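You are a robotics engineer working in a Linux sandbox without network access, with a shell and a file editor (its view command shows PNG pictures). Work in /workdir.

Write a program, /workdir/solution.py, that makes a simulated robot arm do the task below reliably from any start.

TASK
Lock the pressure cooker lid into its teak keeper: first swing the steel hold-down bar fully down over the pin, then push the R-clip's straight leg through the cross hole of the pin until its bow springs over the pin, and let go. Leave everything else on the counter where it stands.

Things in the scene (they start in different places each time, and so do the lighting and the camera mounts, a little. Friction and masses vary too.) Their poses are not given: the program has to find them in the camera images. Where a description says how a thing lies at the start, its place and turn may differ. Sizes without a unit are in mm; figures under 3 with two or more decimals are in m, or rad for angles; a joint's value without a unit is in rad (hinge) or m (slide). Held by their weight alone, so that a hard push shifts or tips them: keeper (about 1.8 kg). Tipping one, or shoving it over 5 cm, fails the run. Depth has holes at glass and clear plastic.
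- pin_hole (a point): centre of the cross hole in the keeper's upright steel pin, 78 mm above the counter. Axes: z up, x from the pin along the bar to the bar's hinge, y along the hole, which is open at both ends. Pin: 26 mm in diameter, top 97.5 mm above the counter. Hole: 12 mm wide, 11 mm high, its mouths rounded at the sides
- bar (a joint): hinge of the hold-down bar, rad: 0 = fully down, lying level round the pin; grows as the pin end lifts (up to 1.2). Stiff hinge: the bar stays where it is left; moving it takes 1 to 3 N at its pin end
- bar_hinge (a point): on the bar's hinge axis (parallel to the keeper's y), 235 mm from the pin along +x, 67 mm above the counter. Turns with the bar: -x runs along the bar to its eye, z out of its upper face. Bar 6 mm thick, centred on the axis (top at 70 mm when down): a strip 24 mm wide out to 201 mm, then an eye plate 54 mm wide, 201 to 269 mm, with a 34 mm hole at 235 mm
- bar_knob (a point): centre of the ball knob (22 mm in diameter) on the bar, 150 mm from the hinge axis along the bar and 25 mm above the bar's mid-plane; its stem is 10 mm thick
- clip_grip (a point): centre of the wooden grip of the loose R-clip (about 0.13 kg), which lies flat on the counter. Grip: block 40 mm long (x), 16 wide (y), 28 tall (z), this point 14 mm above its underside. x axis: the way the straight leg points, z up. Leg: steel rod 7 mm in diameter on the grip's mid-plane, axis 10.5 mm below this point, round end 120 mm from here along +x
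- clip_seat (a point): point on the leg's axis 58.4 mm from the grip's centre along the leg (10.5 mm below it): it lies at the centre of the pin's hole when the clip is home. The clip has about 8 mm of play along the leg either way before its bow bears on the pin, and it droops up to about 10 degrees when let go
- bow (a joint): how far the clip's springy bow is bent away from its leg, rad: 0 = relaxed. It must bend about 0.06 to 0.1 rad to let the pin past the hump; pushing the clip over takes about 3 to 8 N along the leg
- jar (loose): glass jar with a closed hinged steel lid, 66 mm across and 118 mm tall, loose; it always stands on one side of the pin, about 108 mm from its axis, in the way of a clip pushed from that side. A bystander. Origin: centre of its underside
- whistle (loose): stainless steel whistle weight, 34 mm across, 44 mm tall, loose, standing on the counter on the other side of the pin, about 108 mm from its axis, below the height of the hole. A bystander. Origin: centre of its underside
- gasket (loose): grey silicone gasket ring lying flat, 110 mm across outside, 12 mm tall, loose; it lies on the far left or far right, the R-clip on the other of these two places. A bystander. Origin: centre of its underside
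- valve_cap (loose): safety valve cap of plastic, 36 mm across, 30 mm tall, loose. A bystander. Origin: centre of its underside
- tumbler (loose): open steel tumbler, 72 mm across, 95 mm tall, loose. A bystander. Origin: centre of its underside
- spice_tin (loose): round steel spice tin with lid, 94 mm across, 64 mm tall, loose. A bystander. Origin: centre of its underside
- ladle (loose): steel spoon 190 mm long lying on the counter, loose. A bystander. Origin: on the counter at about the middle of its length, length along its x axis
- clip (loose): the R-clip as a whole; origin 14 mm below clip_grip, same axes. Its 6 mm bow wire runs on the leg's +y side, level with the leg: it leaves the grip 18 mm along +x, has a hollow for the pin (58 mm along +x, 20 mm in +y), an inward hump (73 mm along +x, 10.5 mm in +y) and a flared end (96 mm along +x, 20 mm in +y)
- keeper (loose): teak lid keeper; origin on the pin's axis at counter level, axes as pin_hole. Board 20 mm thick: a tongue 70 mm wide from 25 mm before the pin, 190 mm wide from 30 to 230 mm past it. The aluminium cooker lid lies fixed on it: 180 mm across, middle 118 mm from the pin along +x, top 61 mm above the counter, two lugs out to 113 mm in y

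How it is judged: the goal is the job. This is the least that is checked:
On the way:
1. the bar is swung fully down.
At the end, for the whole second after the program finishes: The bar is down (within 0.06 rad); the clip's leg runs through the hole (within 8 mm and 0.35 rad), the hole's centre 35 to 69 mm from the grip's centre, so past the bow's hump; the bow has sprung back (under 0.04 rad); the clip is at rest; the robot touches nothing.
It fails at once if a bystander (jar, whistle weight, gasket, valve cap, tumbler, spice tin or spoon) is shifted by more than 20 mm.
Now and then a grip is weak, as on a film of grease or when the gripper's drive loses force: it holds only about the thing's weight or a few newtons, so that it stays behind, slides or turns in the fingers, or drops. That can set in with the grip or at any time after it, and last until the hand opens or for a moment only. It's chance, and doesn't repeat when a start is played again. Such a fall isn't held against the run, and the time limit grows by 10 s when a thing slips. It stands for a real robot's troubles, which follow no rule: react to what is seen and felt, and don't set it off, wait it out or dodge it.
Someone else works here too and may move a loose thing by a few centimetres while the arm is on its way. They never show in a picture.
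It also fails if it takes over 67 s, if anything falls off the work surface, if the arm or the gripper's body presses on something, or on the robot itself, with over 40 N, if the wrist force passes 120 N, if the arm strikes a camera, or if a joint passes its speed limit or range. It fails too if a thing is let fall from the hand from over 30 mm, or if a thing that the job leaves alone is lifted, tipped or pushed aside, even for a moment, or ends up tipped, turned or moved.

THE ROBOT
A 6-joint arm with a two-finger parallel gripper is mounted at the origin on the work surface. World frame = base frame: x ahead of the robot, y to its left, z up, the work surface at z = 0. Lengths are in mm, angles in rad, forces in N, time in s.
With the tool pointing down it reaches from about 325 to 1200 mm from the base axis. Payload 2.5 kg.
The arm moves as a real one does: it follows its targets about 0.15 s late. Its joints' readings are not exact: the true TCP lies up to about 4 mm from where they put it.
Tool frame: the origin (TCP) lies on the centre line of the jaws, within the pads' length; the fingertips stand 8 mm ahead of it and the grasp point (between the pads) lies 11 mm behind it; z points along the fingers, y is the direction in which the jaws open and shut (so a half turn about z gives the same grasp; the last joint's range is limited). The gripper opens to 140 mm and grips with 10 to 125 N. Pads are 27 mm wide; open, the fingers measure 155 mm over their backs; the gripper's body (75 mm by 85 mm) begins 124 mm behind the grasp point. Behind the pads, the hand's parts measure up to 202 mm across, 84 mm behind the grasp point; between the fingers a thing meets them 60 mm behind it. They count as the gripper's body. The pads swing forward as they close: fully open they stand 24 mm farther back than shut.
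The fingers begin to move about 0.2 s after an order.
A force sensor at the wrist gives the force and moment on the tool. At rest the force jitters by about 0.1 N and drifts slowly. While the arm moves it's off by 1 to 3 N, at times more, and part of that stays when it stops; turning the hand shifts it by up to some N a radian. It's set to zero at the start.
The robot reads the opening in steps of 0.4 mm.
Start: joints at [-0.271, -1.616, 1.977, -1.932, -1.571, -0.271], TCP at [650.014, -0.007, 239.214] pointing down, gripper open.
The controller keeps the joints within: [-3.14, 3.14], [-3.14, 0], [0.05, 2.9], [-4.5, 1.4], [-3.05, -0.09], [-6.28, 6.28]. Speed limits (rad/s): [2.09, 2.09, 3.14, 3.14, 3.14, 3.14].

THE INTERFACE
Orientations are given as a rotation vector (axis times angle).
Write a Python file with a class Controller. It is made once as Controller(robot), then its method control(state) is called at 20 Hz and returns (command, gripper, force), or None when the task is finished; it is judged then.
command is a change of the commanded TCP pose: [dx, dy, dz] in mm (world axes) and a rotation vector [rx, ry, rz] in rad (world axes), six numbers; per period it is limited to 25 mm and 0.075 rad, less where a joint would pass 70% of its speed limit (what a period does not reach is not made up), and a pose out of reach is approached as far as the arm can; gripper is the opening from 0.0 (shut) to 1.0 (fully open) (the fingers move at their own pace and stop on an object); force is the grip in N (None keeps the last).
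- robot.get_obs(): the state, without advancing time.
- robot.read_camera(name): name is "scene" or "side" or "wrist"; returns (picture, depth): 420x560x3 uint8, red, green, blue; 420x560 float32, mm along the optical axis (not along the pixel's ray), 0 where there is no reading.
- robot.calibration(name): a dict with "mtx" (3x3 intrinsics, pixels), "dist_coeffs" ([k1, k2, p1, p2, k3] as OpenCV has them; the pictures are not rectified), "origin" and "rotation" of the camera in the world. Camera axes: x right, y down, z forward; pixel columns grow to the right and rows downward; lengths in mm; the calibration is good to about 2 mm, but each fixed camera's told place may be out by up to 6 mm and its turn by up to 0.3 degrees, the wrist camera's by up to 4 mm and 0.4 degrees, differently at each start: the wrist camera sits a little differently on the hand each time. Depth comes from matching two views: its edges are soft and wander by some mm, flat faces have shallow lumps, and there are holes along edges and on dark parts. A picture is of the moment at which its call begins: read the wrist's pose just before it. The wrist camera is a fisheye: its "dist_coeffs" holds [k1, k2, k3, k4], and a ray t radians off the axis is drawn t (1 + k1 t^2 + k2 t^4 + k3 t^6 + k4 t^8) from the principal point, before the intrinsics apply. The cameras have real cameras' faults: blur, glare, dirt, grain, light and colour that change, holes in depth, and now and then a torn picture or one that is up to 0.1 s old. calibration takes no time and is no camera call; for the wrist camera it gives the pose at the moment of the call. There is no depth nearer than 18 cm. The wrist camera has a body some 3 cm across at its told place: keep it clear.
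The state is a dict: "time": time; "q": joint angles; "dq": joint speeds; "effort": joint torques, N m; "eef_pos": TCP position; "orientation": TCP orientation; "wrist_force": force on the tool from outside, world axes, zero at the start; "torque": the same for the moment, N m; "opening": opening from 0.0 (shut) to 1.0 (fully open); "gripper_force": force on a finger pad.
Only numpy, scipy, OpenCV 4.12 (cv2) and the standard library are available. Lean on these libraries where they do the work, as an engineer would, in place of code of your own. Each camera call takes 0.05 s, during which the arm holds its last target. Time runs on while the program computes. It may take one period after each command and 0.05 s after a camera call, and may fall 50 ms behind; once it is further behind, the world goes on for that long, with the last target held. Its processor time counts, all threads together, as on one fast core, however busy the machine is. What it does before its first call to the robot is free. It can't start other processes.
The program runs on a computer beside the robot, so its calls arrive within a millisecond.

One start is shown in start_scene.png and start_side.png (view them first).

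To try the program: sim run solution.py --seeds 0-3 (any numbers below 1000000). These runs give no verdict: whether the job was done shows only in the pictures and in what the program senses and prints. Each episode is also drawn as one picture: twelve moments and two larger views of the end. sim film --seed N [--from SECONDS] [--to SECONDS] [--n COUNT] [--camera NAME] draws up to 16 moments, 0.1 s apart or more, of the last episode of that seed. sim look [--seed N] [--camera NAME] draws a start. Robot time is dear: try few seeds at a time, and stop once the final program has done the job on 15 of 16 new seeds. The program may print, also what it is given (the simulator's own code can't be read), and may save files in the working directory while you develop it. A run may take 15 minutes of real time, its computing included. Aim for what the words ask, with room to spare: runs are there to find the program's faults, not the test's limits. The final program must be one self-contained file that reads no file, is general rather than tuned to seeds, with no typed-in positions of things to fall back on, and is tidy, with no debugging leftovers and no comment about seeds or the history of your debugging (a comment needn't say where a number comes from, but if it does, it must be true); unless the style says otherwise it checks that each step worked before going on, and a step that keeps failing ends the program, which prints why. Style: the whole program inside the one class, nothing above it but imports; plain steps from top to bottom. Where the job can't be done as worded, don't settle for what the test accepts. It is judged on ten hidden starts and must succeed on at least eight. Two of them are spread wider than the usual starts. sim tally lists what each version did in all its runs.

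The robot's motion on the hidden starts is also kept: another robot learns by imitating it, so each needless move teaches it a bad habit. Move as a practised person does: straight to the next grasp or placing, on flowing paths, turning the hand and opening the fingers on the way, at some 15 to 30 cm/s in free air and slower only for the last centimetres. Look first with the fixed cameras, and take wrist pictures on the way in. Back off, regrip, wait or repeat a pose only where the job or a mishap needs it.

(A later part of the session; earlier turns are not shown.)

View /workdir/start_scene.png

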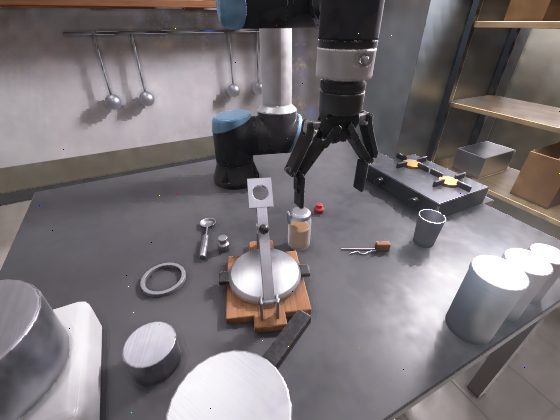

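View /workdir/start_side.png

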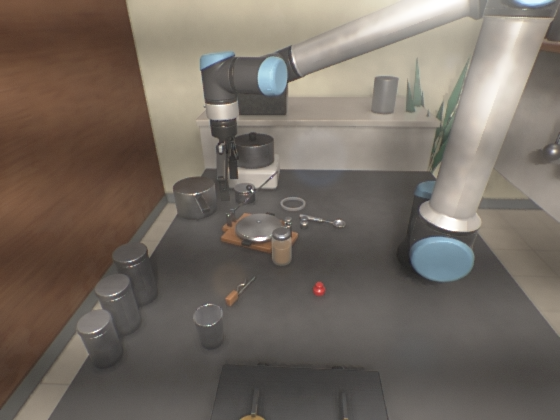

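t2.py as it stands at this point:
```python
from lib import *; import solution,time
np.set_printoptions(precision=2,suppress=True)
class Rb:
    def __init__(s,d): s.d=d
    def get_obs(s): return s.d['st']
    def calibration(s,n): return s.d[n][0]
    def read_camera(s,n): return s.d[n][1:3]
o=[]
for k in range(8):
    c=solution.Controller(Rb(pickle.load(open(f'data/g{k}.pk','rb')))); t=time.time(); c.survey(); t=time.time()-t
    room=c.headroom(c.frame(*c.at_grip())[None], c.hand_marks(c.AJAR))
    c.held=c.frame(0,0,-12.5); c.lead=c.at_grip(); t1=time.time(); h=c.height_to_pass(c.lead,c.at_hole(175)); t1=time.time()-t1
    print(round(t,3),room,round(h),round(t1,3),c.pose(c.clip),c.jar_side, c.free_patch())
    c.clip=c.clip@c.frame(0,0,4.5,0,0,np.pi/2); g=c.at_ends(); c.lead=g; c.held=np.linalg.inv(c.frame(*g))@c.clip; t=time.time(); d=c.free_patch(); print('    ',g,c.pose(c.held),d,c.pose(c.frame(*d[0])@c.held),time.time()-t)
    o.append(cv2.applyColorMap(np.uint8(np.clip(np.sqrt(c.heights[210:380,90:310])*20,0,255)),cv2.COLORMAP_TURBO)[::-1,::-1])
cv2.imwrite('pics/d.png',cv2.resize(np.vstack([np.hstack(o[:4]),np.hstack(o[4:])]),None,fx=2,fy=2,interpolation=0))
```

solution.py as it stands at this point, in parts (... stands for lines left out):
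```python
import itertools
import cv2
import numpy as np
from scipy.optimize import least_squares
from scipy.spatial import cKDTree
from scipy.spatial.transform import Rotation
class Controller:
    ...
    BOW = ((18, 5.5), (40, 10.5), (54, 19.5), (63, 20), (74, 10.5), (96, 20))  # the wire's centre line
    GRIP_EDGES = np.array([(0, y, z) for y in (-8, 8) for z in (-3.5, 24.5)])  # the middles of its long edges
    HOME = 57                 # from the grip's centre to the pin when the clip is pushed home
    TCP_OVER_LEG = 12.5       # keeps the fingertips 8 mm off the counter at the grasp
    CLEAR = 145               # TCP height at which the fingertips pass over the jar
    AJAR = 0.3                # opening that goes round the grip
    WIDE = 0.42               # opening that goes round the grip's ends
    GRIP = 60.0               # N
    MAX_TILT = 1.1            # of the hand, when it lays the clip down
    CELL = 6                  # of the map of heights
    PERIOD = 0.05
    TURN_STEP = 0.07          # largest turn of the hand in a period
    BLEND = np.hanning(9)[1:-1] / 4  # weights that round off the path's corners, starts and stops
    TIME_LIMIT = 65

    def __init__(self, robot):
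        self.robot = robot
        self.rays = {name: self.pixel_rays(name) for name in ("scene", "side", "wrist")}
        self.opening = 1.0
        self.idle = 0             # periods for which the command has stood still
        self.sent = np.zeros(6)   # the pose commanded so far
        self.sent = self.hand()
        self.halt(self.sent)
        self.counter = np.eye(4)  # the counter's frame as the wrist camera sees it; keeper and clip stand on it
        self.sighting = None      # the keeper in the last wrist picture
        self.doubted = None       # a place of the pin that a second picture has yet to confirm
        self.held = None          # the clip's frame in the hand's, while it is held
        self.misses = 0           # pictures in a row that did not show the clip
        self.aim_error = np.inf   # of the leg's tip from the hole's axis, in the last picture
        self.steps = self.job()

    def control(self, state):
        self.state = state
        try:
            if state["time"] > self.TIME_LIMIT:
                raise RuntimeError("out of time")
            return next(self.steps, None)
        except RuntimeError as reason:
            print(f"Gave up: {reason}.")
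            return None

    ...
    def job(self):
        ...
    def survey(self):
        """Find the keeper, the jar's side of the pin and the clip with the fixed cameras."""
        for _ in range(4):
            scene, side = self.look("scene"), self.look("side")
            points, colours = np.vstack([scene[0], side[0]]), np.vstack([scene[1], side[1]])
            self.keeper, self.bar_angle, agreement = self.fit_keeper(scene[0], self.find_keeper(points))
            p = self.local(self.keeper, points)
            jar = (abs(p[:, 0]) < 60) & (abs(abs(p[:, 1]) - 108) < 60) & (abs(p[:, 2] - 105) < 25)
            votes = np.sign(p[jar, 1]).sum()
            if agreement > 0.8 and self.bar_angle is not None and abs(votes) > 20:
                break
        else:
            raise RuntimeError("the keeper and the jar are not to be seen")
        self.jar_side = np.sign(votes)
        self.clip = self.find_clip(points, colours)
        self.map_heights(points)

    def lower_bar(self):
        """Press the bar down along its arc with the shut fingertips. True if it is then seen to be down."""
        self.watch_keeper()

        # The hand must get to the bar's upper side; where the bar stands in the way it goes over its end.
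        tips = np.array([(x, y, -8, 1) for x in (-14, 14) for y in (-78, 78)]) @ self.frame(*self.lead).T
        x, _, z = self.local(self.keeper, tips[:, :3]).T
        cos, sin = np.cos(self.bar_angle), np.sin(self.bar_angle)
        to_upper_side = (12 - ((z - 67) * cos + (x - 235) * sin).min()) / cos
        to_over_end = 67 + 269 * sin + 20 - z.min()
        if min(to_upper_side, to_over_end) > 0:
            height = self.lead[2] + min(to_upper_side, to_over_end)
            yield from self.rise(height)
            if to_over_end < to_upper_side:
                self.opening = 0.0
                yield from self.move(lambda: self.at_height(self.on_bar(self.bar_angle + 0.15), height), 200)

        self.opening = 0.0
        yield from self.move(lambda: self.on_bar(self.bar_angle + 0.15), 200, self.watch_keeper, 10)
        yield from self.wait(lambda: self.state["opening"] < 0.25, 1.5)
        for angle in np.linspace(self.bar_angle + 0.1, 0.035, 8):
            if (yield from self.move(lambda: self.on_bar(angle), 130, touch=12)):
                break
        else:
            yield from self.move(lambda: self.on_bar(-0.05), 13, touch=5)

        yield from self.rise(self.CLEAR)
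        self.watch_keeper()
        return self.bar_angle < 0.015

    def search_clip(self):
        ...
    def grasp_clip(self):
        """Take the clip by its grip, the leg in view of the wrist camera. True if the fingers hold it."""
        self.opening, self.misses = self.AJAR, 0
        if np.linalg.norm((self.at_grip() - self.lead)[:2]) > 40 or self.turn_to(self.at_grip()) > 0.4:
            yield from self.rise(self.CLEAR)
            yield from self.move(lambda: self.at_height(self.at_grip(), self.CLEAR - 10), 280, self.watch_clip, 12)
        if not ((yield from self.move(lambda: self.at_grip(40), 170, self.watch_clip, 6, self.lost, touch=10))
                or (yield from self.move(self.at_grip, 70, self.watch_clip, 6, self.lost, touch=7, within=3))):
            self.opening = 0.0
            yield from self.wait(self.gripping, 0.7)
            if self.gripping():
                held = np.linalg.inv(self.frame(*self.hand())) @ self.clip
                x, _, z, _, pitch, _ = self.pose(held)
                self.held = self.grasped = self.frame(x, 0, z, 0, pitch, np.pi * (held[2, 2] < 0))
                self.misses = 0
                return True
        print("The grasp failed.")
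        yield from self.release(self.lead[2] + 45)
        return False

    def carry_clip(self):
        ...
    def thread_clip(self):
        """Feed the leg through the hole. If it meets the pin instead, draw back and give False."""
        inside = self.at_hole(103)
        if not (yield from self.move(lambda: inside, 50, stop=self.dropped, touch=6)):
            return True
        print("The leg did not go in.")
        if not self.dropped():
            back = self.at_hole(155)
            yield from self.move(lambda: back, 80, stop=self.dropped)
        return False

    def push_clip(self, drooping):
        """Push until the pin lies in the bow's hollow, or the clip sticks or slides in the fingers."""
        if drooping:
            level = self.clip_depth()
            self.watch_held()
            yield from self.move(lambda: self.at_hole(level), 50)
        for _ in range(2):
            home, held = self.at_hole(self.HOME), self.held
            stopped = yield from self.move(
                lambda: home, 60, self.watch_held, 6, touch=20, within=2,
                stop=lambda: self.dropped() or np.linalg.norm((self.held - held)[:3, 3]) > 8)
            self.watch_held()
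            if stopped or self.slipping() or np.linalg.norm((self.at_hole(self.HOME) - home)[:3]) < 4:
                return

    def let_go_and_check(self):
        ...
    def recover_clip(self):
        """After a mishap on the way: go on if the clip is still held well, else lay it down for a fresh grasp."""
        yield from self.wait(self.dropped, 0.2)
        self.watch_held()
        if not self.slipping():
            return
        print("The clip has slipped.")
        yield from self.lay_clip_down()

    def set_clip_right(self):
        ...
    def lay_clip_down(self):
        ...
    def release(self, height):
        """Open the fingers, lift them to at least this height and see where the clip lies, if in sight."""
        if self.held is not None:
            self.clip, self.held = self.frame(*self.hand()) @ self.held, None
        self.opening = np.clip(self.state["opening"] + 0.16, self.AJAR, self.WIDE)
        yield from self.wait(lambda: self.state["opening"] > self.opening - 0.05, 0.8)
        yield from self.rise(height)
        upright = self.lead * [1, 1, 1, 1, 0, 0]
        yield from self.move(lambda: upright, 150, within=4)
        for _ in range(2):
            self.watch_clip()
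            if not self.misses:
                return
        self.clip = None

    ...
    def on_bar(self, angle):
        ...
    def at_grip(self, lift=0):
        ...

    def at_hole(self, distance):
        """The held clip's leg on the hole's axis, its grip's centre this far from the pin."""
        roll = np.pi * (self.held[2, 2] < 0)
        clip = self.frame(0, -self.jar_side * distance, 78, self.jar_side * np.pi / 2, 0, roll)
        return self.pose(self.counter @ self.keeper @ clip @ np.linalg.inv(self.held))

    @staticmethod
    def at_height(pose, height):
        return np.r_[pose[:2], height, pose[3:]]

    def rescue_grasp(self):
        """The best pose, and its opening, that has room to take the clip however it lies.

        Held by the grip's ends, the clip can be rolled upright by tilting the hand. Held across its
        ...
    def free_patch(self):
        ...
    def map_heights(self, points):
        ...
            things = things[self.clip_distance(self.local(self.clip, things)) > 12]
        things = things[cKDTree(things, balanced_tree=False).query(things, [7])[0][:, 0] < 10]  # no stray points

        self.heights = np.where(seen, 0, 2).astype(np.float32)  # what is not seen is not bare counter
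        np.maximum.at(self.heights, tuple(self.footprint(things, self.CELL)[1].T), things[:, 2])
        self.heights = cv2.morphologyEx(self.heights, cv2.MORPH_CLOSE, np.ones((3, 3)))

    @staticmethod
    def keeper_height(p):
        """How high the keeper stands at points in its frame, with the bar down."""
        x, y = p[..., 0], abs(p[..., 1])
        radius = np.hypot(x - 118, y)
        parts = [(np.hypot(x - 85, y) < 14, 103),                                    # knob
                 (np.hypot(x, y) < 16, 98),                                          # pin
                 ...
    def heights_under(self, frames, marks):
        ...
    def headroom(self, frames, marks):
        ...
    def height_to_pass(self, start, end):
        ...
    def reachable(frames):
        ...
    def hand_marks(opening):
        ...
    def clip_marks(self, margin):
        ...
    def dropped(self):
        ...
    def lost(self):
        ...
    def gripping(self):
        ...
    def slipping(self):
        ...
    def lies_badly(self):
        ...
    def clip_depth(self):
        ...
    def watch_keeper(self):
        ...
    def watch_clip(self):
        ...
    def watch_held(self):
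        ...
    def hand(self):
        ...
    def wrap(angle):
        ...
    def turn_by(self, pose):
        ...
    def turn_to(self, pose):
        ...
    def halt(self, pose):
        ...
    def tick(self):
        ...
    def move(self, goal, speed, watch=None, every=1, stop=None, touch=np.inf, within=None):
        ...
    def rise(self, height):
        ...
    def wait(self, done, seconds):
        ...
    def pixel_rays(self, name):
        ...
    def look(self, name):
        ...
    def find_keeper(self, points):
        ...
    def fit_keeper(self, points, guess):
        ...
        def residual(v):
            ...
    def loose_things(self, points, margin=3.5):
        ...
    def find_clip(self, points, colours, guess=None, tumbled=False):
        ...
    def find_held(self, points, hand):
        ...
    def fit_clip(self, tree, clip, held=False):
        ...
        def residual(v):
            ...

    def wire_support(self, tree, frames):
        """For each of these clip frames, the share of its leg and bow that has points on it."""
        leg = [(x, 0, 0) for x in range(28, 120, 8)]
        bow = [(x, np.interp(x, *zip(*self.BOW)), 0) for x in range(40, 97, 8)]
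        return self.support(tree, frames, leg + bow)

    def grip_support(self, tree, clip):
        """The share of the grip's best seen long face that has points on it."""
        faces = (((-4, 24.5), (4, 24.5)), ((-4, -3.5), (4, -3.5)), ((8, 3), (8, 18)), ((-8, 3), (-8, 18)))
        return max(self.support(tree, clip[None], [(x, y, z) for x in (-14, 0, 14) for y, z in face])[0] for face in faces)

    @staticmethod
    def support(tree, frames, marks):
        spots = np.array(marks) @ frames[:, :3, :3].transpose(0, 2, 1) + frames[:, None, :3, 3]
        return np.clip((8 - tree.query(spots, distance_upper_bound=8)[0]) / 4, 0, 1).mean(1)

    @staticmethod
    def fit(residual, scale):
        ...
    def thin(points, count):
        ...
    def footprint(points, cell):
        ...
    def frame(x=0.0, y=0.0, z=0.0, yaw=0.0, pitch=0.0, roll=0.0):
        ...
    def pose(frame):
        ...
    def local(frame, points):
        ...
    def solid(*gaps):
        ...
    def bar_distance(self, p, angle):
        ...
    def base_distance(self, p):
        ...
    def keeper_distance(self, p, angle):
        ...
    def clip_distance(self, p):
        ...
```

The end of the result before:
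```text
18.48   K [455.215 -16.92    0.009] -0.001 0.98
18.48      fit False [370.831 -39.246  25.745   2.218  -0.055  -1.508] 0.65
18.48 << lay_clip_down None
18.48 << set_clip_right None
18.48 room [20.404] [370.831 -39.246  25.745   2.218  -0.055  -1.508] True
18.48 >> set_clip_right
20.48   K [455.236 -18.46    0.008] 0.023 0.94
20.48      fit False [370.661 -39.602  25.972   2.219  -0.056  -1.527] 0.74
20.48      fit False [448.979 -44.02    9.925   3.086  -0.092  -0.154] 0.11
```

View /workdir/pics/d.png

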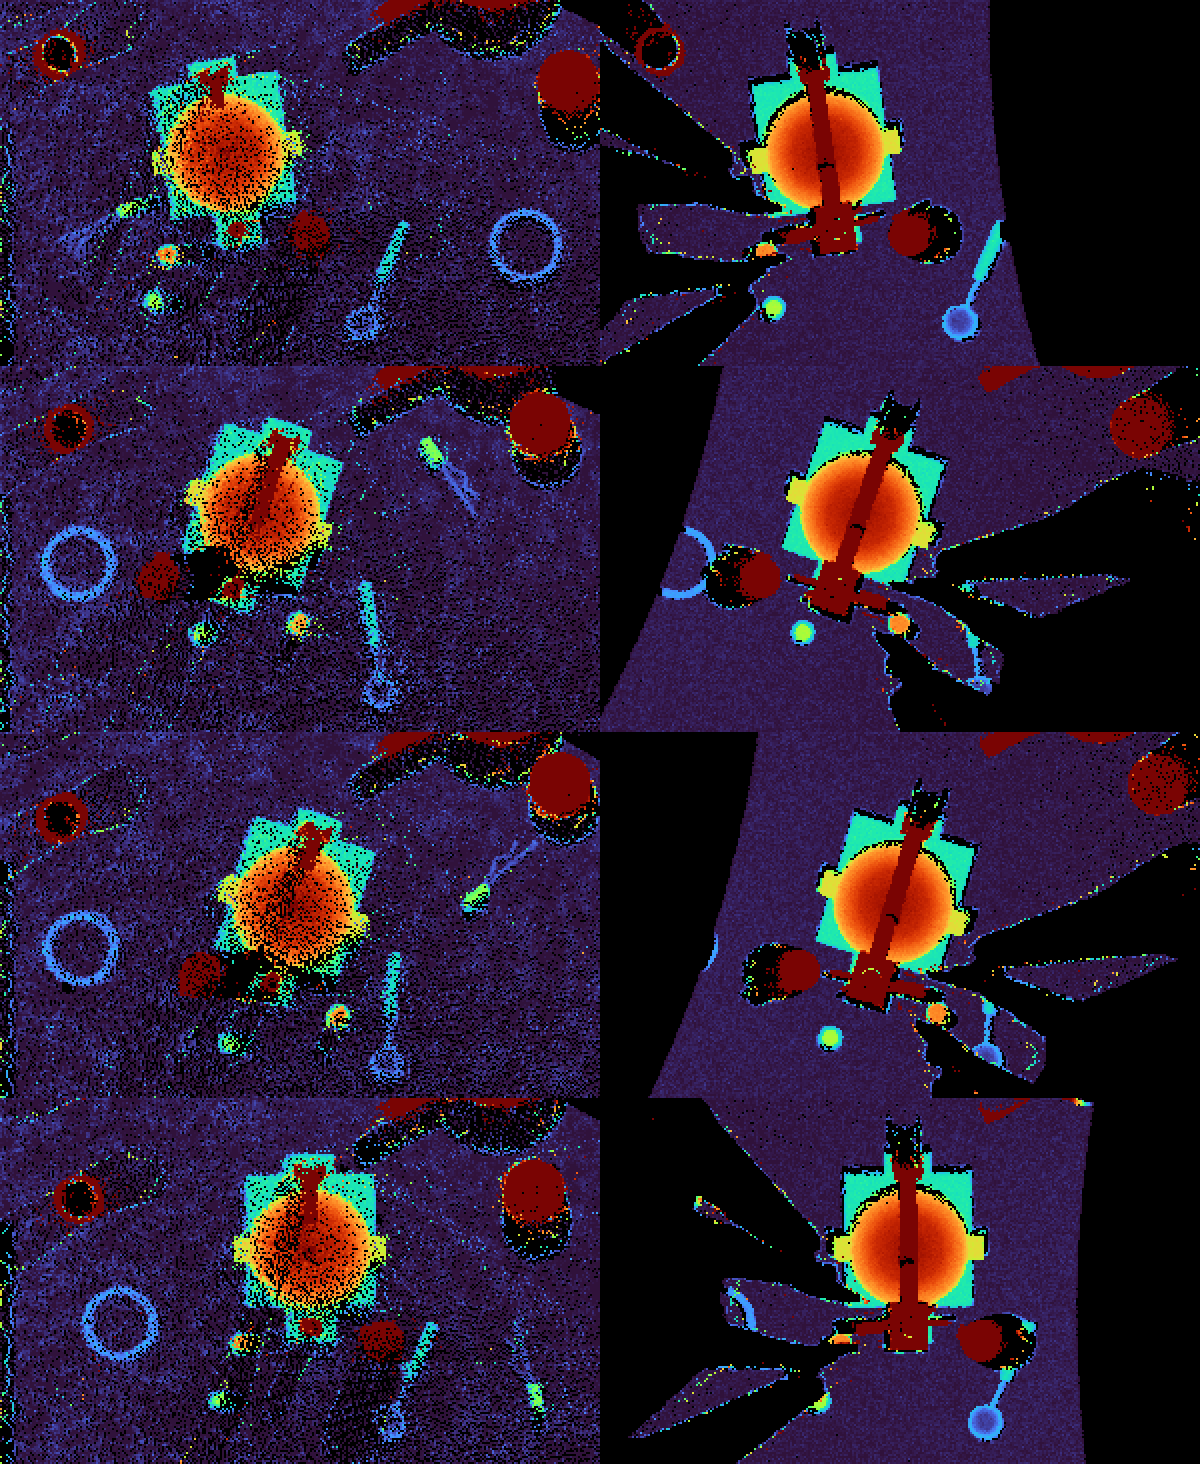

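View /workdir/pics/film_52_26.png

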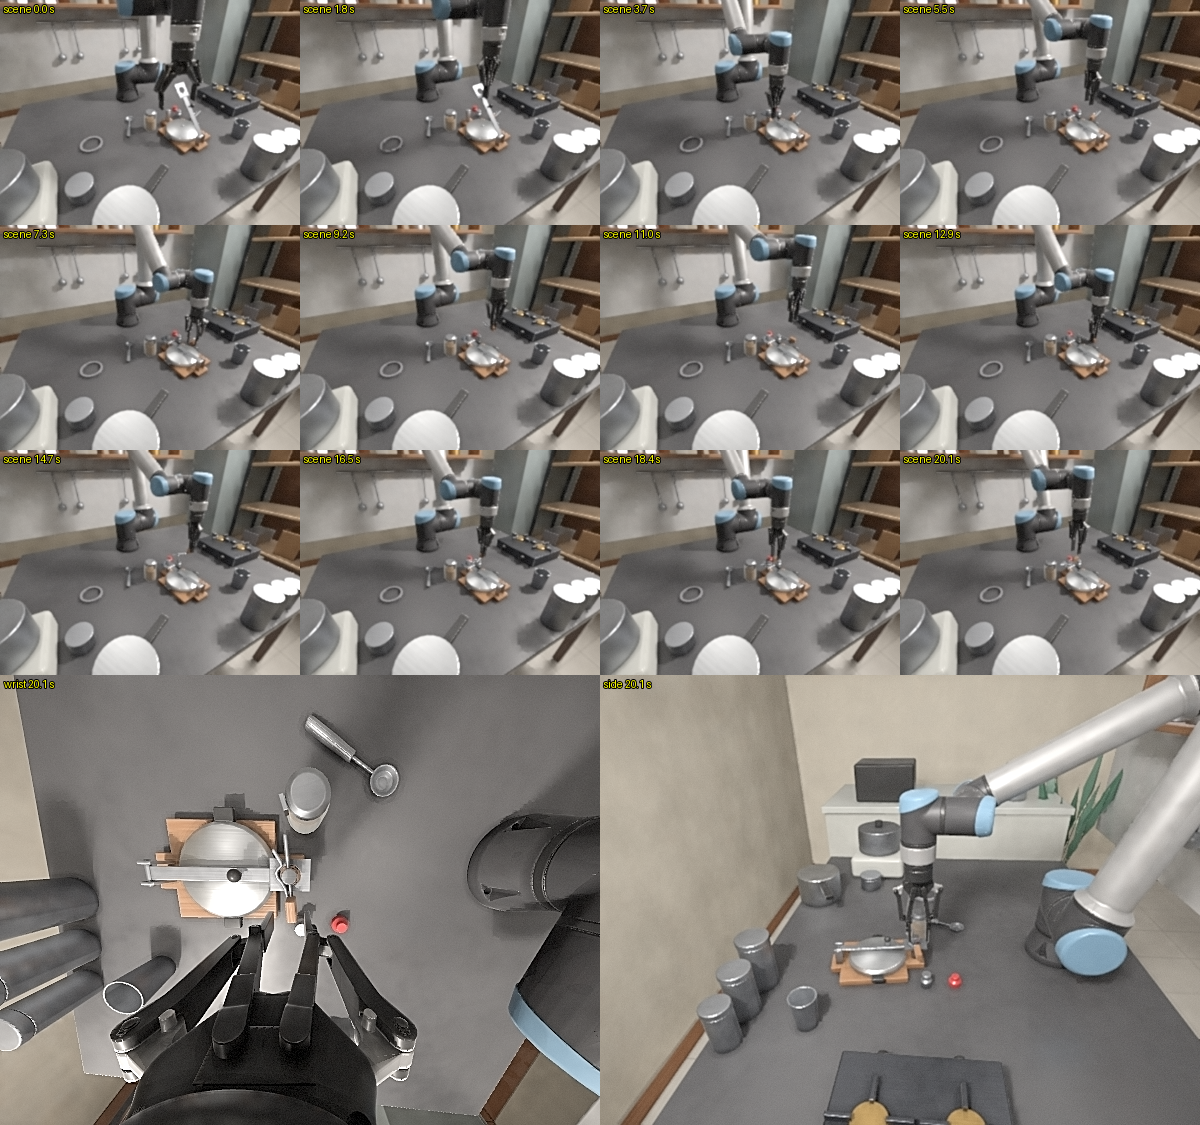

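```bash
cd /workdir; python3 - <<'E'
s=open('solution.py').read()
def rep(a,b,n=1):
    global s
    assert s.count(a)>=1,a
    s=s.replace(a,b)
def section(start,end,new):
    global s
    i=s.index(start); j=s.index(end,i); s=s[:i]+new+s[j:]
section("    def grip_support","    @staticmethod\n    def support",'''    def grip_support(self, tree, clip):
        """The share of the grip's uppermost long face that has points on it."""
        faces = np.array([((-4, 24.5), (4, 24.5)), ((-4, -3.5), (4, -3.5)), ((8, 3), (8, 18)), ((-8, 3), (-8, 18))])
        face = faces[np.argmax([clip[2, 2], -clip[2, 2], clip[2, 1], -clip[2, 1]])]
        return self.support(tree, clip[None], [(x, y, z) for x in (-14, 0, 14) for y, z in face])[0]

''')
rep("(abs(p[:, 2] - 105) < 25)","(abs(p[:, 2] - 117) < 14)")
rep("self.on_bar(-0.05), 13, touch=5","self.on_bar(-0.05), 11, touch=6")
rep('''        self.watch_keeper()
        return self.bar_angle < 0.015
''','''        for _ in range(2):
            self.watch_keeper()
            if self.bar_angle < 0.015:
                return True
        print("The bar is not down yet.")
        return False
''')
rep("170, self.watch_clip, 6, self.lost, touch=10","170, self.watch_clip, 4, self.lost, touch=12")
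rep("self.lost, touch=7, within=3","self.lost, touch=9, within=3")
rep("50, stop=self.dropped, touch=6)","50, stop=self.dropped, touch=7)")
rep("    TIME_LIMIT = 65\n","")
rep('state["time"] > self.TIME_LIMIT','state["time"] > self.deadline')
rep("        self.opening = 1.0\n","        self.deadline = 65        # s; a slip earns ten more\n        self.opening = 1.0\n")
rep('''        print("The clip has slipped.")
''','''        print("The clip has slipped.")
        self.deadline = 75
''')
open('solution.py','w').write(s)
E
sed -i 's/^for k in range(8):/for k in range(8):/; s/c=solution.Controller(/c=C(/' t2.py; sed -i 's/^o=\[\]/class C(solution.Controller):\n    def fit_clip(s,*a):\n        r=super().fit_clip(*a); print("   score",round(r[1],2)); return r\no=[]/' t2.py; python3 t2.py | cut -c1-90; cat solution.py
```

```text
   score 0.77
   score 0.15
0.285 [8.] 131 0.002 [511.47 263.78   3.08   0.21   0.     0.02] -1.0 (array([511.51, 263.
import itertools

import cv2
import numpy as np
from scipy.optimize import least_squares
from scipy.spatial import cKDTree
from scipy.spatial.transform import Rotation


class Controller:
    """Presses the hold-down bar down, then pushes the R-clip through the pin from the side away from the jar.

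    Keeper and clip are found by fitting their shapes to the depth pictures. The wrist camera sees the
    held clip and the pin in the same picture, so the arm's and the cameras' errors drop out of their fit.

    A pose is (x, y, z, yaw, pitch, roll); a frame is its 4x4 transform. The hand's frame has its origin
    at the TCP, z away from the fingertips and x towards the wrist camera. The clip's frame has its origin
    on the leg's axis under the grip's centre.
    """

    BOW = ((18, 5.5), (40, 10.5), (54, 19.5), (63, 20), (74, 10.5), (96, 20))  # the wire's centre line
    GRIP_EDGES = np.array([(0, y, z) for y in (-8, 8) for z in (-3.5, 24.5)])  # the middles of its long edges
    HOME = 57                 # from the grip's centre to the pin when the clip is pushed home
    TCP_OVER_LEG = 12.5       # keeps the fingertips 8 mm off the counter at the grasp
    CLEAR = 145               # TCP height at which the fingertips pass over the jar
    AJAR = 0.3                # opening that goes round the grip
    WIDE = 0.42               # opening that goes round the grip's ends
    GRIP = 60.0               # N
    MAX_TILT = 1.1            # of the hand, when it lays the clip down
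    CELL = 6                  # of the map of heights
    PERIOD = 0.05
    TURN_STEP = 0.07          # largest turn of the hand in a period
    BLEND = np.hanning(9)[1:-1] / 4  # weights that round off the path's corners, starts and stops

    def __init__(self, robot):
        self.robot = robot
        self.rays = {name: self.pixel_rays(name) for name in ("scene", "side", "wrist")}
        self.deadline = 65        # s; a slip earns ten more
        self.opening = 1.0
        self.idle = 0             # periods for which the command has stood still
        self.sent = np.zeros(6)   # the pose commanded so far
        self.sent = self.hand()
        self.halt(self.sent)
        self.counter = np.eye(4)  # the counter's frame as the wrist camera sees it; keeper and clip stand on it
        self.sighting = None      # the keeper in the last wrist picture
        self.doubted = None       # a place of the pin that a second picture has yet to confirm
        self.held = None          # the clip's frame in the hand's, while it is held
        self.misses = 0           # pictures in a row that did not show the clip
        self.aim_error = np.inf   # of the leg's tip from the hole's axis, in the last picture
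        self.steps = self.job()

    def control(self, state):
        self.state = state
        try:
            if state["time"] > self.deadline:
                raise RuntimeError("out of time")
            return next(self.steps, None)
        except RuntimeError as reason:
            print(f"Gave up: {reason}.")
            return None

    # ----------------------------------------------------------------- the job

    def job(self):
        self.survey()

        for _ in range(3):
            if (yield from self.lower_bar()):
                break
        else:
            raise RuntimeError("the bar does not go down")

        for _ in range(8):
            if self.held is None:
                if self.clip is None:
                    yield from self.search_clip()
                threaded = self.clip_depth() is not None
                if not threaded and self.lies_badly():
                    yield from self.set_clip_right()
                    continue
                if not (yield from self.grasp_clip()):
                    continue
            if not threaded:
                if not ((yield from self.carry_clip()) and (yield from self.thread_clip())):
                    yield from self.recover_clip()
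                    continue
            yield from self.push_clip(threaded)
            if (yield from self.let_go_and_check()):
                print("The bar is down and the clip is home.")
                return
        raise RuntimeError("the clip does not go home")

    def survey(self):
        """Find the keeper, the jar's side of the pin and the clip with the fixed cameras."""
        for _ in range(4):
            scene, side = self.look("scene"), self.look("side")
            points, colours = np.vstack([scene[0], side[0]]), np.vstack([scene[1], side[1]])
            self.keeper, self.bar_angle, agreement = self.fit_keeper(scene[0], self.find_keeper(points))
            p = self.local(self.keeper, points)
            jar = (abs(p[:, 0]) < 60) & (abs(abs(p[:, 1]) - 108) < 60) & (abs(p[:, 2] - 117) < 14)
            votes = np.sign(p[jar, 1]).sum()
            if agreement > 0.8 and self.bar_angle is not None and abs(votes) > 20:
                break
        else:
            raise RuntimeError("the keeper and the jar are not to be seen")
        self.jar_side = np.sign(votes)
        self.clip = self.find_clip(points, colours)
        self.map_heights(points)

    def lower_bar(self):
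        """Press the bar down along its arc with the shut fingertips. True if it is then seen to be down."""
        self.watch_keeper()

        # The hand must get to the bar's upper side; where the bar stands in the way it goes over its end.
        tips = np.array([(x, y, -8, 1) for x in (-14, 14) for y in (-78, 78)]) @ self.frame(*self.lead).T
        x, _, z = self.local(self.keeper, tips[:, :3]).T
        cos, sin = np.cos(self.bar_angle), np.sin(self.bar_angle)
        to_upper_side = (12 - ((z - 67) * cos + (x - 235) * sin).min()) / cos
        to_over_end = 67 + 269 * sin + 20 - z.min()
        if min(to_upper_side, to_over_end) > 0:
            height = self.lead[2] + min(to_upper_side, to_over_end)
            yield from self.rise(height)
            if to_over_end < to_upper_side:
                self.opening = 0.0
                yield from self.move(lambda: self.at_height(self.on_bar(self.bar_angle + 0.15), height), 200)

        self.opening = 0.0
        yield from self.move(lambda: self.on_bar(self.bar_angle + 0.15), 200, self.watch_keeper, 10)
        yield from self.wait(lambda: self.state["opening"] < 0.25, 1.5)
        for angle in np.linspace(self.bar_angle + 0.1, 0.035, 8):
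            if (yield from self.move(lambda: self.on_bar(angle), 130, touch=12)):
                break
        else:
            yield from self.move(lambda: self.on_bar(-0.05), 11, touch=6)

        yield from self.rise(self.CLEAR)
        for _ in range(2):
            self.watch_keeper()
            if self.bar_angle < 0.015:
                return True
        print("The bar is not down yet.")
        return False

    def search_clip(self):
        """Look for the clip with every camera, however it lies; failing that, from higher up."""
        for lookout in (self.lead[:2], self.keeper[:2, 3], None):
            for name in ("wrist", "scene", "side"):
                points, colours, _ = self.look(name)
                in_reach = abs(np.hypot(points[:, 0], points[:, 1]) - 560) < 300
                self.clip = self.find_clip(points[in_reach], colours[in_reach], tumbled=True)
                if self.clip is not None:
                    return
            if lookout is not None:
                yield from self.rise(self.CLEAR)
                yield from self.move(lambda: np.r_[lookout, 260, self.lead[3], 0, 0], 250, within=1)
        raise RuntimeError("the clip is not to be seen")

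    def grasp_clip(self):
        """Take the clip by its grip, the leg in view of the wrist camera. True if the fingers hold it."""
        self.opening, self.misses = self.AJAR, 0
        if np.linalg.norm((self.at_grip() - self.lead)[:2]) > 40 or self.turn_to(self.at_grip()) > 0.4:
            yield from self.rise(self.CLEAR)
            yield from self.move(lambda: self.at_height(self.at_grip(), self.CLEAR - 10), 280, self.watch_clip, 12)
        if not ((yield from self.move(lambda: self.at_grip(40), 170, self.watch_clip, 4, self.lost, touch=12))
                or (yield from self.move(self.at_grip, 70, self.watch_clip, 6, self.lost, touch=9, within=3))):
            self.opening = 0.0
            yield from self.wait(self.gripping, 0.7)
            if self.gripping():
                held = np.linalg.inv(self.frame(*self.hand())) @ self.clip
                x, _, z, _, pitch, _ = self.pose(held)
                self.held = self.grasped = self.frame(x, 0, z, 0, pitch, np.pi * (held[2, 2] < 0))
                self.misses = 0
                return True
        print("The grasp failed.")
        yield from self.release(self.lead[2] + 45)
        return False

    def carry_clip(self):
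        """Bring the leg's tip in line with the hole, just short of the pin. False if the clip slips."""
        start, end = self.lead, self.at_hole(175)
        height = max(self.height_to_pass(start, end), end[2] + 12)
        path = [(lambda: self.at_height(start, height), 200, 6),
                (lambda: self.at_height(self.at_hole(175), height), 260, 8),
                (lambda: self.at_hole(170), 150, 6),
                (lambda: self.at_hole(140), 50, 4)]
        nearly_there = np.linalg.norm((end - start)[:2]) < 40 and self.turn_to(end) < 0.3
        for goal, speed, every in path[2 * nearly_there:]:
            if (yield from self.move(goal, speed, self.watch_held, every, stop=self.slipping)):
                return False
        for _ in range(12):
            if self.aim_error < 1.5:
                return True
            yield from self.move(lambda: self.at_hole(140), 50)
            yield from self.wait(self.slipping, 0.1)
            self.watch_held()
            if self.slipping():
                return False
        raise RuntimeError("the leg does not come in line with the hole")

    def thread_clip(self):
        """Feed the leg through the hole. If it meets the pin instead, draw back and give False."""
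        inside = self.at_hole(103)
        if not (yield from self.move(lambda: inside, 50, stop=self.dropped, touch=7)):
            return True
        print("The leg did not go in.")
        if not self.dropped():
            back = self.at_hole(155)
            yield from self.move(lambda: back, 80, stop=self.dropped)
        return False

    def push_clip(self, drooping):
        """Push until the pin lies in the bow's hollow, or the clip sticks or slides in the fingers."""
        if drooping:
            level = self.clip_depth()
            self.watch_held()
            yield from self.move(lambda: self.at_hole(level), 50)
        for _ in range(2):
            home, held = self.at_hole(self.HOME), self.held
            stopped = yield from self.move(
                lambda: home, 60, self.watch_held, 6, touch=20, within=2,
                stop=lambda: self.dropped() or np.linalg.norm((self.held - held)[:3, 3]) > 8)
            self.watch_held()
            if stopped or self.slipping() or np.linalg.norm((self.at_hole(self.HOME) - home)[:3]) < 4:
                return

    def let_go_and_check(self):
        """Let go, rise and look. True if the clip is home on a bar that is down."""
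        yield from self.release(self.lead[2] + 45)
        if self.bar_angle > 0.05:
            raise RuntimeError("the bar has lifted again")
        depth = self.clip_depth()
        if depth is None or not 45 < depth < 64:
            print("The clip is not home yet.")
            return False
        return True

    def recover_clip(self):
        """After a mishap on the way: go on if the clip is still held well, else lay it down for a fresh grasp."""
        yield from self.wait(self.dropped, 0.2)
        self.watch_held()
        if not self.slipping():
            return
        print("The clip has slipped.")
        self.deadline = 75
        yield from self.lay_clip_down()

    def set_clip_right(self):
        """Take a clip that lies on its side or in a tight spot as best it can be taken, and lay it in the open."""
        print("The clip cannot be used as it lies.")
        grasp, self.opening = self.rescue_grasp()
        yield from self.rise(self.CLEAR)
        yield from self.move(lambda: self.at_height(grasp, self.CLEAR), 250, within=2)
        self.watch_clip()
        grasp, self.opening = self.rescue_grasp()
        yield from self.move(lambda: self.at_height(grasp, self.CLEAR), 150)
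        if not (yield from self.move(lambda: self.at_height(grasp, grasp[2] + 25), 120, touch=10)):
            if (yield from self.move(lambda: grasp, 25, touch=5, within=1.5)):
                yield from self.rise(self.lead[2] + 2)
        if self.lead[2] < grasp[2] + 7:
            self.opening = 0.0
            yield from self.wait(lambda: self.state["gripper_force"] > 0.9 * self.GRIP, 0.8)
        if self.state["gripper_force"] < self.GRIP / 2:
            print("The grasp failed.")
            yield from self.release(self.lead[2] + 45)
            return
        self.held, self.misses = np.linalg.inv(self.frame(*self.hand())) @ self.clip, 0
        yield from self.lay_clip_down()

    def lay_clip_down(self):
        """Lay the held clip on the nearest free patch, tilting the hand to level it, and let go."""
        if not self.dropped() and not self.misses:
            start, (down, first_touch) = self.lead, self.free_patch()
            height = max(start[2], first_touch + 15, self.height_to_pass(start, down))
            for pose, touch in ((self.at_height(start, height), 40), (self.at_height(down, height), 12),
                                (self.at_height(down, first_touch + 15), 12)):
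                if (yield from self.move(lambda: pose, 150, stop=self.dropped, touch=touch)):
                    break
            else:
                yield from self.move(lambda: down, 20, stop=self.dropped, touch=4, within=1.5)
        yield from self.release(70 if self.dropped() else self.lead[2] + 50)

    def release(self, height):
        """Open the fingers, lift them to at least this height and see where the clip lies, if in sight."""
        if self.held is not None:
            self.clip, self.held = self.frame(*self.hand()) @ self.held, None
        self.opening = np.clip(self.state["opening"] + 0.16, self.AJAR, self.WIDE)
        yield from self.wait(lambda: self.state["opening"] > self.opening - 0.05, 0.8)
        yield from self.rise(height)
        upright = self.lead * [1, 1, 1, 1, 0, 0]
        yield from self.move(lambda: upright, 150, within=4)
        for _ in range(2):
            self.watch_clip()
            if not self.misses:
< truncated lines 297-584 >
...f.halt(self.sent)
                return True
            target = goal()
            gap = target - self.lead
            gap[3] = self.turn_by(target)
            turn_step = self.TURN_STEP * max(0.4, np.cos(np.hypot(*self.lead[4:])))
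            periods = max(np.linalg.norm(gap[:3]) / (speed * self.PERIOD), np.linalg.norm(gap[3:]) / turn_step, 1)
            self.lead = self.lead + gap / periods
            yield from self.tick()
            if periods == 1:
                waited += 1
                if within is None or waited > 30:
                    return False
                if np.linalg.norm((self.hand() - self.lead) * [1, 1, 1, 100, 100, 100]) < within:
                    return False

    def rise(self, height):
        if self.lead[2] < height:
            above = self.at_height(self.lead, height)
            yield from self.move(lambda: above, 200)

    def wait(self, done, seconds):
        for _ in range(round(seconds / self.PERIOD)):
            if done():
                return
            yield from self.tick()

    # -------------------------------------------------------------- perception

    def pixel_rays(self, name):
        """Each pixel's ray in the camera's frame, scaled to unit depth."""
        cal = self.robot.calibration(name)
        pixels = np.mgrid[:420, :560][::-1].reshape(2, -1).T.astype(np.float32)[:, None]
        undistort = cv2.fisheye.undistortPoints if name == "wrist" else cv2.undistortPoints
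        flat = undistort(pixels, np.asarray(cal["mtx"]), np.asarray(cal["dist_coeffs"]))[:, 0]
        return np.c_[flat, np.ones(len(flat))].astype(np.float32)

    def look(self, name):
        """A picture as points levelled on the counter, their colours, and the counter's frame as seen."""
        cal = self.robot.calibration(name)
        picture, depth = self.robot.read_camera(name)
        eye = np.asarray(cal["origin"], np.float32)
        turn = Rotation.from_rotvec(cal["rotation"]).as_matrix().astype(np.float32)
        points = (self.rays[name] * depth.reshape(-1, 1)) @ turn.T + eye
        keep = (depth.ravel() > 0) & (abs(points[:, 2] - 150) < 190) & (np.hypot(points[:, 0], points[:, 1]) < 1200)
        points, colours = points[keep], picture.reshape(-1, 3)[keep]

        sample = points[::23].astype(float)
        counts, edges = np.histogram(sample[:, 2], 20, (-40, 40))
        plane = np.array([0, 0, edges[counts.argmax()] + 2])
        rows = np.c_[sample[:, :2], np.ones(len(sample))]
        for band in (8, 5, 3):
            on = abs(sample[:, 2] - rows @ plane) < band
            plane = np.linalg.lstsq(rows[on], sample[on, 2], rcond=None)[0]
        drop = plane @ [eye[0], eye[1], 1] - eye[2]
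        counter = self.frame(*eye, 0, -plane[0], plane[1]) @ self.frame(-eye[0], -eye[1], drop)
        return self.local(counter.astype(np.float32), points), colours, counter

    def find_keeper(self, points):
        """The keeper's rough frame: the lid is the only wide disc at its height, and the board gives the turn."""
        z = points[:, 2]
        lid_high = self.footprint(points[(z > 38) & (z < 60)], 8)[0]
        lower = self.footprint(points[z < 28], 8)[0]
        disc = cv2.getStructuringElement(cv2.MORPH_ELLIPSE, (21, 21)).astype(np.float32)
        score = cv2.filter2D(lid_high.astype(np.float32) - lower, -1, disc)
        lid = (np.array(np.unravel_index(score.argmax(), score.shape)) + 0.5) * 8 - 1200

        radius = np.hypot(*(points[:, :2] - lid).T)
        board = self.thin(points[(radius > 95) & (radius < 155) & (z < 28)], 700)
        frames = [self.frame(*lid, 0, yaw) @ self.frame(-118) for yaw in np.arange(0, 2 * np.pi, 0.1)]
        p = np.array([self.local(frame, board) for frame in frames])
        miss = np.minimum(abs(np.minimum(self.base_distance(p), p[..., 2])), 8)
        return frames[miss.sum(1).argmin()]

    def fit_keeper(self, points, guess):
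        """The keeper's frame near a guess, the bar's angle if it shows, and the share of points there that agree."""
        p = self.local(guess.astype(np.float32), points)
        p = p[(abs(p[:, 0] - 117) < 160) & (abs(p[:, 1]) < 125)]
        strip = self.thin(p[(abs(p[:, 1]) < 20) & (p[:, 0] > 30) & (p[:, 0] < 215) & (p[:, 2] > 63)], 400)
        angles = np.arange(0, 1.25, 0.025)
        angle = angles[np.minimum(abs(self.bar_distance(strip, angles[:, None])), 8).sum(1).argmin()]

        p = self.thin(p, 10000)
        clip_room = (abs(p[:, 0]) < 30) & (abs(p[:, 2] - 79) < 7) & (np.hypot(p[:, 0], p[:, 1]) > 14)
        p = self.thin(p[(self.keeper_distance(p, angle) < 10) & ~clip_room], 2500)
        if len(p) < 300 or (p[:, 2] > 35).mean() < 0.2:
            return guess, None, 0.0

        def residual(v):
            moved = self.local(self.frame(v[0], v[1], 0, v[2]), p)
            return np.minimum(self.keeper_distance(moved, angle + v[3]), moved[:, 2])

        v = self.fit(residual, [1, 1, 0.01, 0.01])
        bar_seen = np.sum((abs(self.bar_distance(p, angle + v[3])) < 3) & (p[:, 0] < 150)) > 40
        angle, agreement = angle + v[3] if bar_seen else None, np.mean(abs(residual(v)) < 3)
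        return guess @ self.frame(v[0], v[1], 0, v[2]), angle, agreement

    def loose_things(self, points, margin=3.5):
        """Which points belong neither to the counter nor to the keeper."""
        loose = points[:, 2] > 4
        p = self.local((self.keeper if self.sighting is None else self.sighting).astype(np.float32), points)
        over = loose & (abs(p[:, 0] - 117) < 165) & (abs(p[:, 1]) < 125)
        loose[over] = self.keeper_distance(p[over], self.bar_angle) > margin
        return loose

    def find_clip(self, points, colours, guess=None, tumbled=False):
        """The loose clip's frame, or None. It is sought near the guess, or else at every wooden patch."""
        keep = points[:, 2] < 135
        if guess is not None:
            keep &= np.hypot(*(points[:, :2] - guess[:2, 3]).T) < 220
        keep[keep] = self.loose_things(points[keep])
        points, (red, green, blue) = points[keep], colours[keep].T.astype(float)
        if len(points) < 20:
            return None
        tree = cKDTree(points, balanced_tree=False)
        best, score = (None, 0) if guess is None else self.fit_clip(tree, guess)
        if score > 0.75:
            return best

        seeds = (red - blue > 0.2 * red) & (green - blue > 0.15 * (red - blue)) & (red > 1.1 * green)
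        if guess is not None:
            seeds = (seeds | (abs(points[:, 2] - 27) < 6)) & (np.hypot(*(points[:, :2] - guess[:2, 3]).T) < 100)
        seeds = points[seeds & (points[:, 2] > 10 if tumbled else abs(points[:, 2] - 28) < 8)]
        seeds = seeds[self.loose_things(seeds, 9)]
        view, index = self.footprint(seeds, 6)
        labels = cv2.connectedComponents(view)[1][index[:, 0], index[:, 1]]
        blobs = [seeds[labels == label] for label in np.unique(labels)]
        blobs = [blob for blob in blobs if len(blob) > 5 and np.ptp(blob, axis=0).max() < 65]

        tilts = [(0, 0)]
        if tumbled:
            tilts = [(pitch, roll) for pitch in np.arange(-0.6, 0.61, 0.15) for roll in np.arange(4) * np.pi / 2]
        turns = Rotation.from_euler("ZYX", [(yaw, *tilt) for yaw in np.arange(0, 2 * np.pi, 0.08) for tilt in tilts])
        frames = np.tile(np.eye(4), (len(turns), 1, 1))
        frames[:, :3, :3] = turns.as_matrix()
        for blob in sorted(blobs, key=len)[::-1][:4]:
            depth = 7 * abs(frames[:, 2, 2]) + 7
            frames[:, :3, 3] = np.r_[blob[:, :2].mean(0), np.percentile(blob[:, 2], 75)] - 10.5 * frames[:, :3, 2]
            frames[:, 2, 3] -= depth
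            for start in np.argsort(-self.wire_support(tree, frames))[:3 if tumbled else 1]:
                clip, quality = self.fit_clip(tree, frames[start])
                if quality > score:
                    best, score = clip, quality
            if score > 0.8:
                break
        return best if score > 0.6 else None

    def find_held(self, points, hand):
        """The clip's frame in the hand's, or None. It may have slid or swung between the pads."""
        p = self.local(hand.astype(np.float32), points)
        keep = (abs(p[:, 1]) < 35) & (np.hypot(p[:, 0], p[:, 2]) < 150) & ((abs(p[:, 0]) > 17) | (p[:, 2] < -12))
        keep[keep] = self.loose_things(points[keep])
        if keep.sum() < 30:
            return None
        tree = cKDTree(p[keep], balanced_tree=False)
        held, score = self.fit_clip(tree, self.held, held=True)
        if score < 0.7:
            roll = np.pi * (self.grasped[2, 2] < 0)
            frames = np.array([self.frame(0, 0, 0, 0, pitch) @ self.frame(x, 0, self.grasped[2, 3] + z, 0, 0, roll)
                               for pitch in np.arange(-0.4, 1.9, 0.05) for x in (-18, -6, 6, 18) for z in (0, -8)])
            again = self.fit_clip(tree, frames[self.wire_support(tree, frames).argmax()], held=True)
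            held, score = max((held, score), again, key=lambda result: result[1])
        return held if score > 0.5 else None

    def fit_clip(self, tree, clip, held=False):
        """The clip's frame near a guess, with a score from 0 to 1. A held clip keeps its roll and hides its grip."""
        def residual(v):
            return self.clip_distance(self.local(self.frame(*v), p))

        for _ in range(3):
            p = self.local(clip, tree.data)
            p = self.thin(p[(abs(p[:, 0] - 50) < 82) & (abs(p[:, 1] - 7) < 28) & (abs(p[:, 2] - 10) < 26)], 3000)
            p = self.thin(p[self.clip_distance(p) < 9], 800)
            if len(p) < 20:
                return clip, 0.0
            v = self.fit(residual, [1, 1, 1, 0.01, 0.01, 0.05][:5 if held else 6])
            clip = clip @ self.frame(*v)
            if np.linalg.norm(v * [1, 1, 1, 100, 100, 20][:len(v)]) < 4:
                break
        score = self.wire_support(tree, clip[None])[0] * np.mean(abs(residual(v)) < 3.5) ** 2
        return clip, score if held else score * self.grip_support(tree, clip)

    def wire_support(self, tree, frames):
        """For each of these clip frames, the share of its leg and bow that has points on it."""
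        leg = [(x, 0, 0) for x in range(28, 120, 8)]
        bow = [(x, np.interp(x, *zip(*self.BOW)), 0) for x in range(40, 97, 8)]
        return self.support(tree, frames, leg + bow)

    def grip_support(self, tree, clip):
        """The share of the grip's uppermost long face that has points on it."""
        faces = np.array([((-4, 24.5), (4, 24.5)), ((-4, -3.5), (4, -3.5)), ((8, 3), (8, 18)), ((-8, 3), (-8, 18))])
        face = faces[np.argmax([clip[2, 2], -clip[2, 2], clip[2, 1], -clip[2, 1]])]
        return self.support(tree, clip[None], [(x, y, z) for x in (-14, 0, 14) for y, z in face])[0]

    @staticmethod
    def support(tree, frames, marks):
        spots = np.array(marks) @ frames[:, :3, :3].transpose(0, 2, 1) + frames[:, None, :3, 3]
        return np.clip((8 - tree.query(spots, distance_upper_bound=8)[0]) / 4, 0, 1).mean(1)

    @staticmethod
    def fit(residual, scale):
        """The small correction, of about this scale, that fits best; stray points count for little."""
        return least_squares(residual, np.zeros(len(scale)), loss="cauchy", f_scale=1.5, x_scale=np.multiply(scale, 3),
                             ftol=1e-3, max_nfev=12).x

    @staticmethod
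    def thin(points, count):
        """At most count of the points, evenly picked."""
        return points[np.linspace(0, len(points) - 1, min(count, len(points))).astype(int)]

    @staticmethod
    def footprint(points, cell):
        """A top view of the arm's reach, 1 where there are points, and each point's cell in it."""
        size = 2400 // cell + 1
        view = np.zeros((size, size), np.uint8)
        index = ((points[:, :2] + 1200) / cell).astype(int).clip(0, size - 1)
        view[index[:, 0], index[:, 1]] = 1
        return view, index

    # ---------------------------------------------------------------- geometry

    @staticmethod
    def frame(x=0.0, y=0.0, z=0.0, yaw=0.0, pitch=0.0, roll=0.0):
        frame = np.eye(4)
        frame[:3, :3] = Rotation.from_euler("ZYX", [yaw, pitch, roll]).as_matrix()
        frame[:3, 3] = x, y, z
        return frame

    @staticmethod
    def pose(frame):
        return np.r_[frame[:3, 3], Rotation.from_matrix(frame[:3, :3]).as_euler("ZYX")]

    @staticmethod
    def local(frame, points):
        """Points as seen from the frame."""
        return (points - frame[:3, 3]) @ frame[:3, :3]

    @staticmethod
    def solid(*gaps):
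        """Signed distance to a solid, from the signed distances to its faces."""
        gaps = np.array(np.broadcast_arrays(*gaps))
        return np.sqrt((np.maximum(gaps, 0) ** 2).sum(0)) + np.minimum(gaps.max(0), 0)

    def bar_distance(self, p, angle):
        """Signed distance from points in the keeper's frame to the bar with its knob."""
        x, y, z = 235 - p[..., 0], p[..., 1], p[..., 2] - 67
        along = x * np.cos(angle) + z * np.sin(angle)
        up = z * np.cos(angle) - x * np.sin(angle)
        strip = self.solid(abs(along - 100) - 105, abs(y) - 12, abs(up) - 3)
        eye = self.solid(abs(along - 235) - 34, abs(y) - 27, abs(up) - 3, 17 - np.hypot(along - 235, y))
        knob = np.sqrt((along - 150) ** 2 + y ** 2 + (up - 25) ** 2) - 11
        return np.min([strip, eye, knob], axis=0)

    def base_distance(self, p):
        """Signed distance from points in the keeper's frame to its board, tongue, lugs, lid and pin."""
        x, y, z = p[..., 0], p[..., 1], p[..., 2]
        radius = np.hypot(x - 118, y)
        dome = np.interp(radius, [0, 18, 50, 83, 90], [57, 56, 53, 42, 38])
        return np.min([self.solid(abs(x - 130) - 100, abs(y) - 95, z - 20),
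                       self.solid(abs(x - 117.5) - 142.5, abs(y) - 35, z - 20),
                       self.solid(abs(x - 118) - 18, abs(y) - 113, abs(z - 30) - 6),
                       self.solid(radius - 90, z - dome),
                       self.solid(np.hypot(x, y) - 13, z - 97.5)], axis=0)

    def keeper_distance(self, p, angle):
        return np.minimum(self.base_distance(p), self.bar_distance(p, angle))

    def clip_distance(self, p):
        """Signed distance from points in the clip's frame to its grip, leg and bow."""
        x, y, z = p.T
        parts = [self.solid(abs(x) - 20, abs(y) - 8, abs(z - 10.5) - 14),
                 np.sqrt((x - np.clip(x, 0, 116.5)) ** 2 + y ** 2 + z ** 2) - 3.5]
        for (x0, y0), (x1, y1) in zip(self.BOW, self.BOW[1:]):
            dx, dy = x1 - x0, y1 - y0
            s = np.clip(((x - x0) * dx + (y - y0) * dy) / (dx * dx + dy * dy), 0, 1)
            parts.append(np.sqrt((x - x0 - s * dx) ** 2 + (y - y0 - s * dy) ** 2 + z ** 2) - 3)
        return np.min(parts, axis=0)
Traceback (most recent call last):
  File "/workdir/t2.py", line 17, in <module>
    c.clip=c.clip@c.frame(0,0,4.5,0,0,np.pi/2); g=c.at_ends(); c.lead=g; c.held=np.linalg.inv(c.frame(*g))@c.clip; t=time.time(); d=c.free_patch(); print('    ',g,c.pose(c.held),d,c.pose(c.frame(*d[0])@c.held),time.time()-t)
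                                                  ^^^^^^^^^
AttributeError: 'C' object has no attribute 'at_ends'
```

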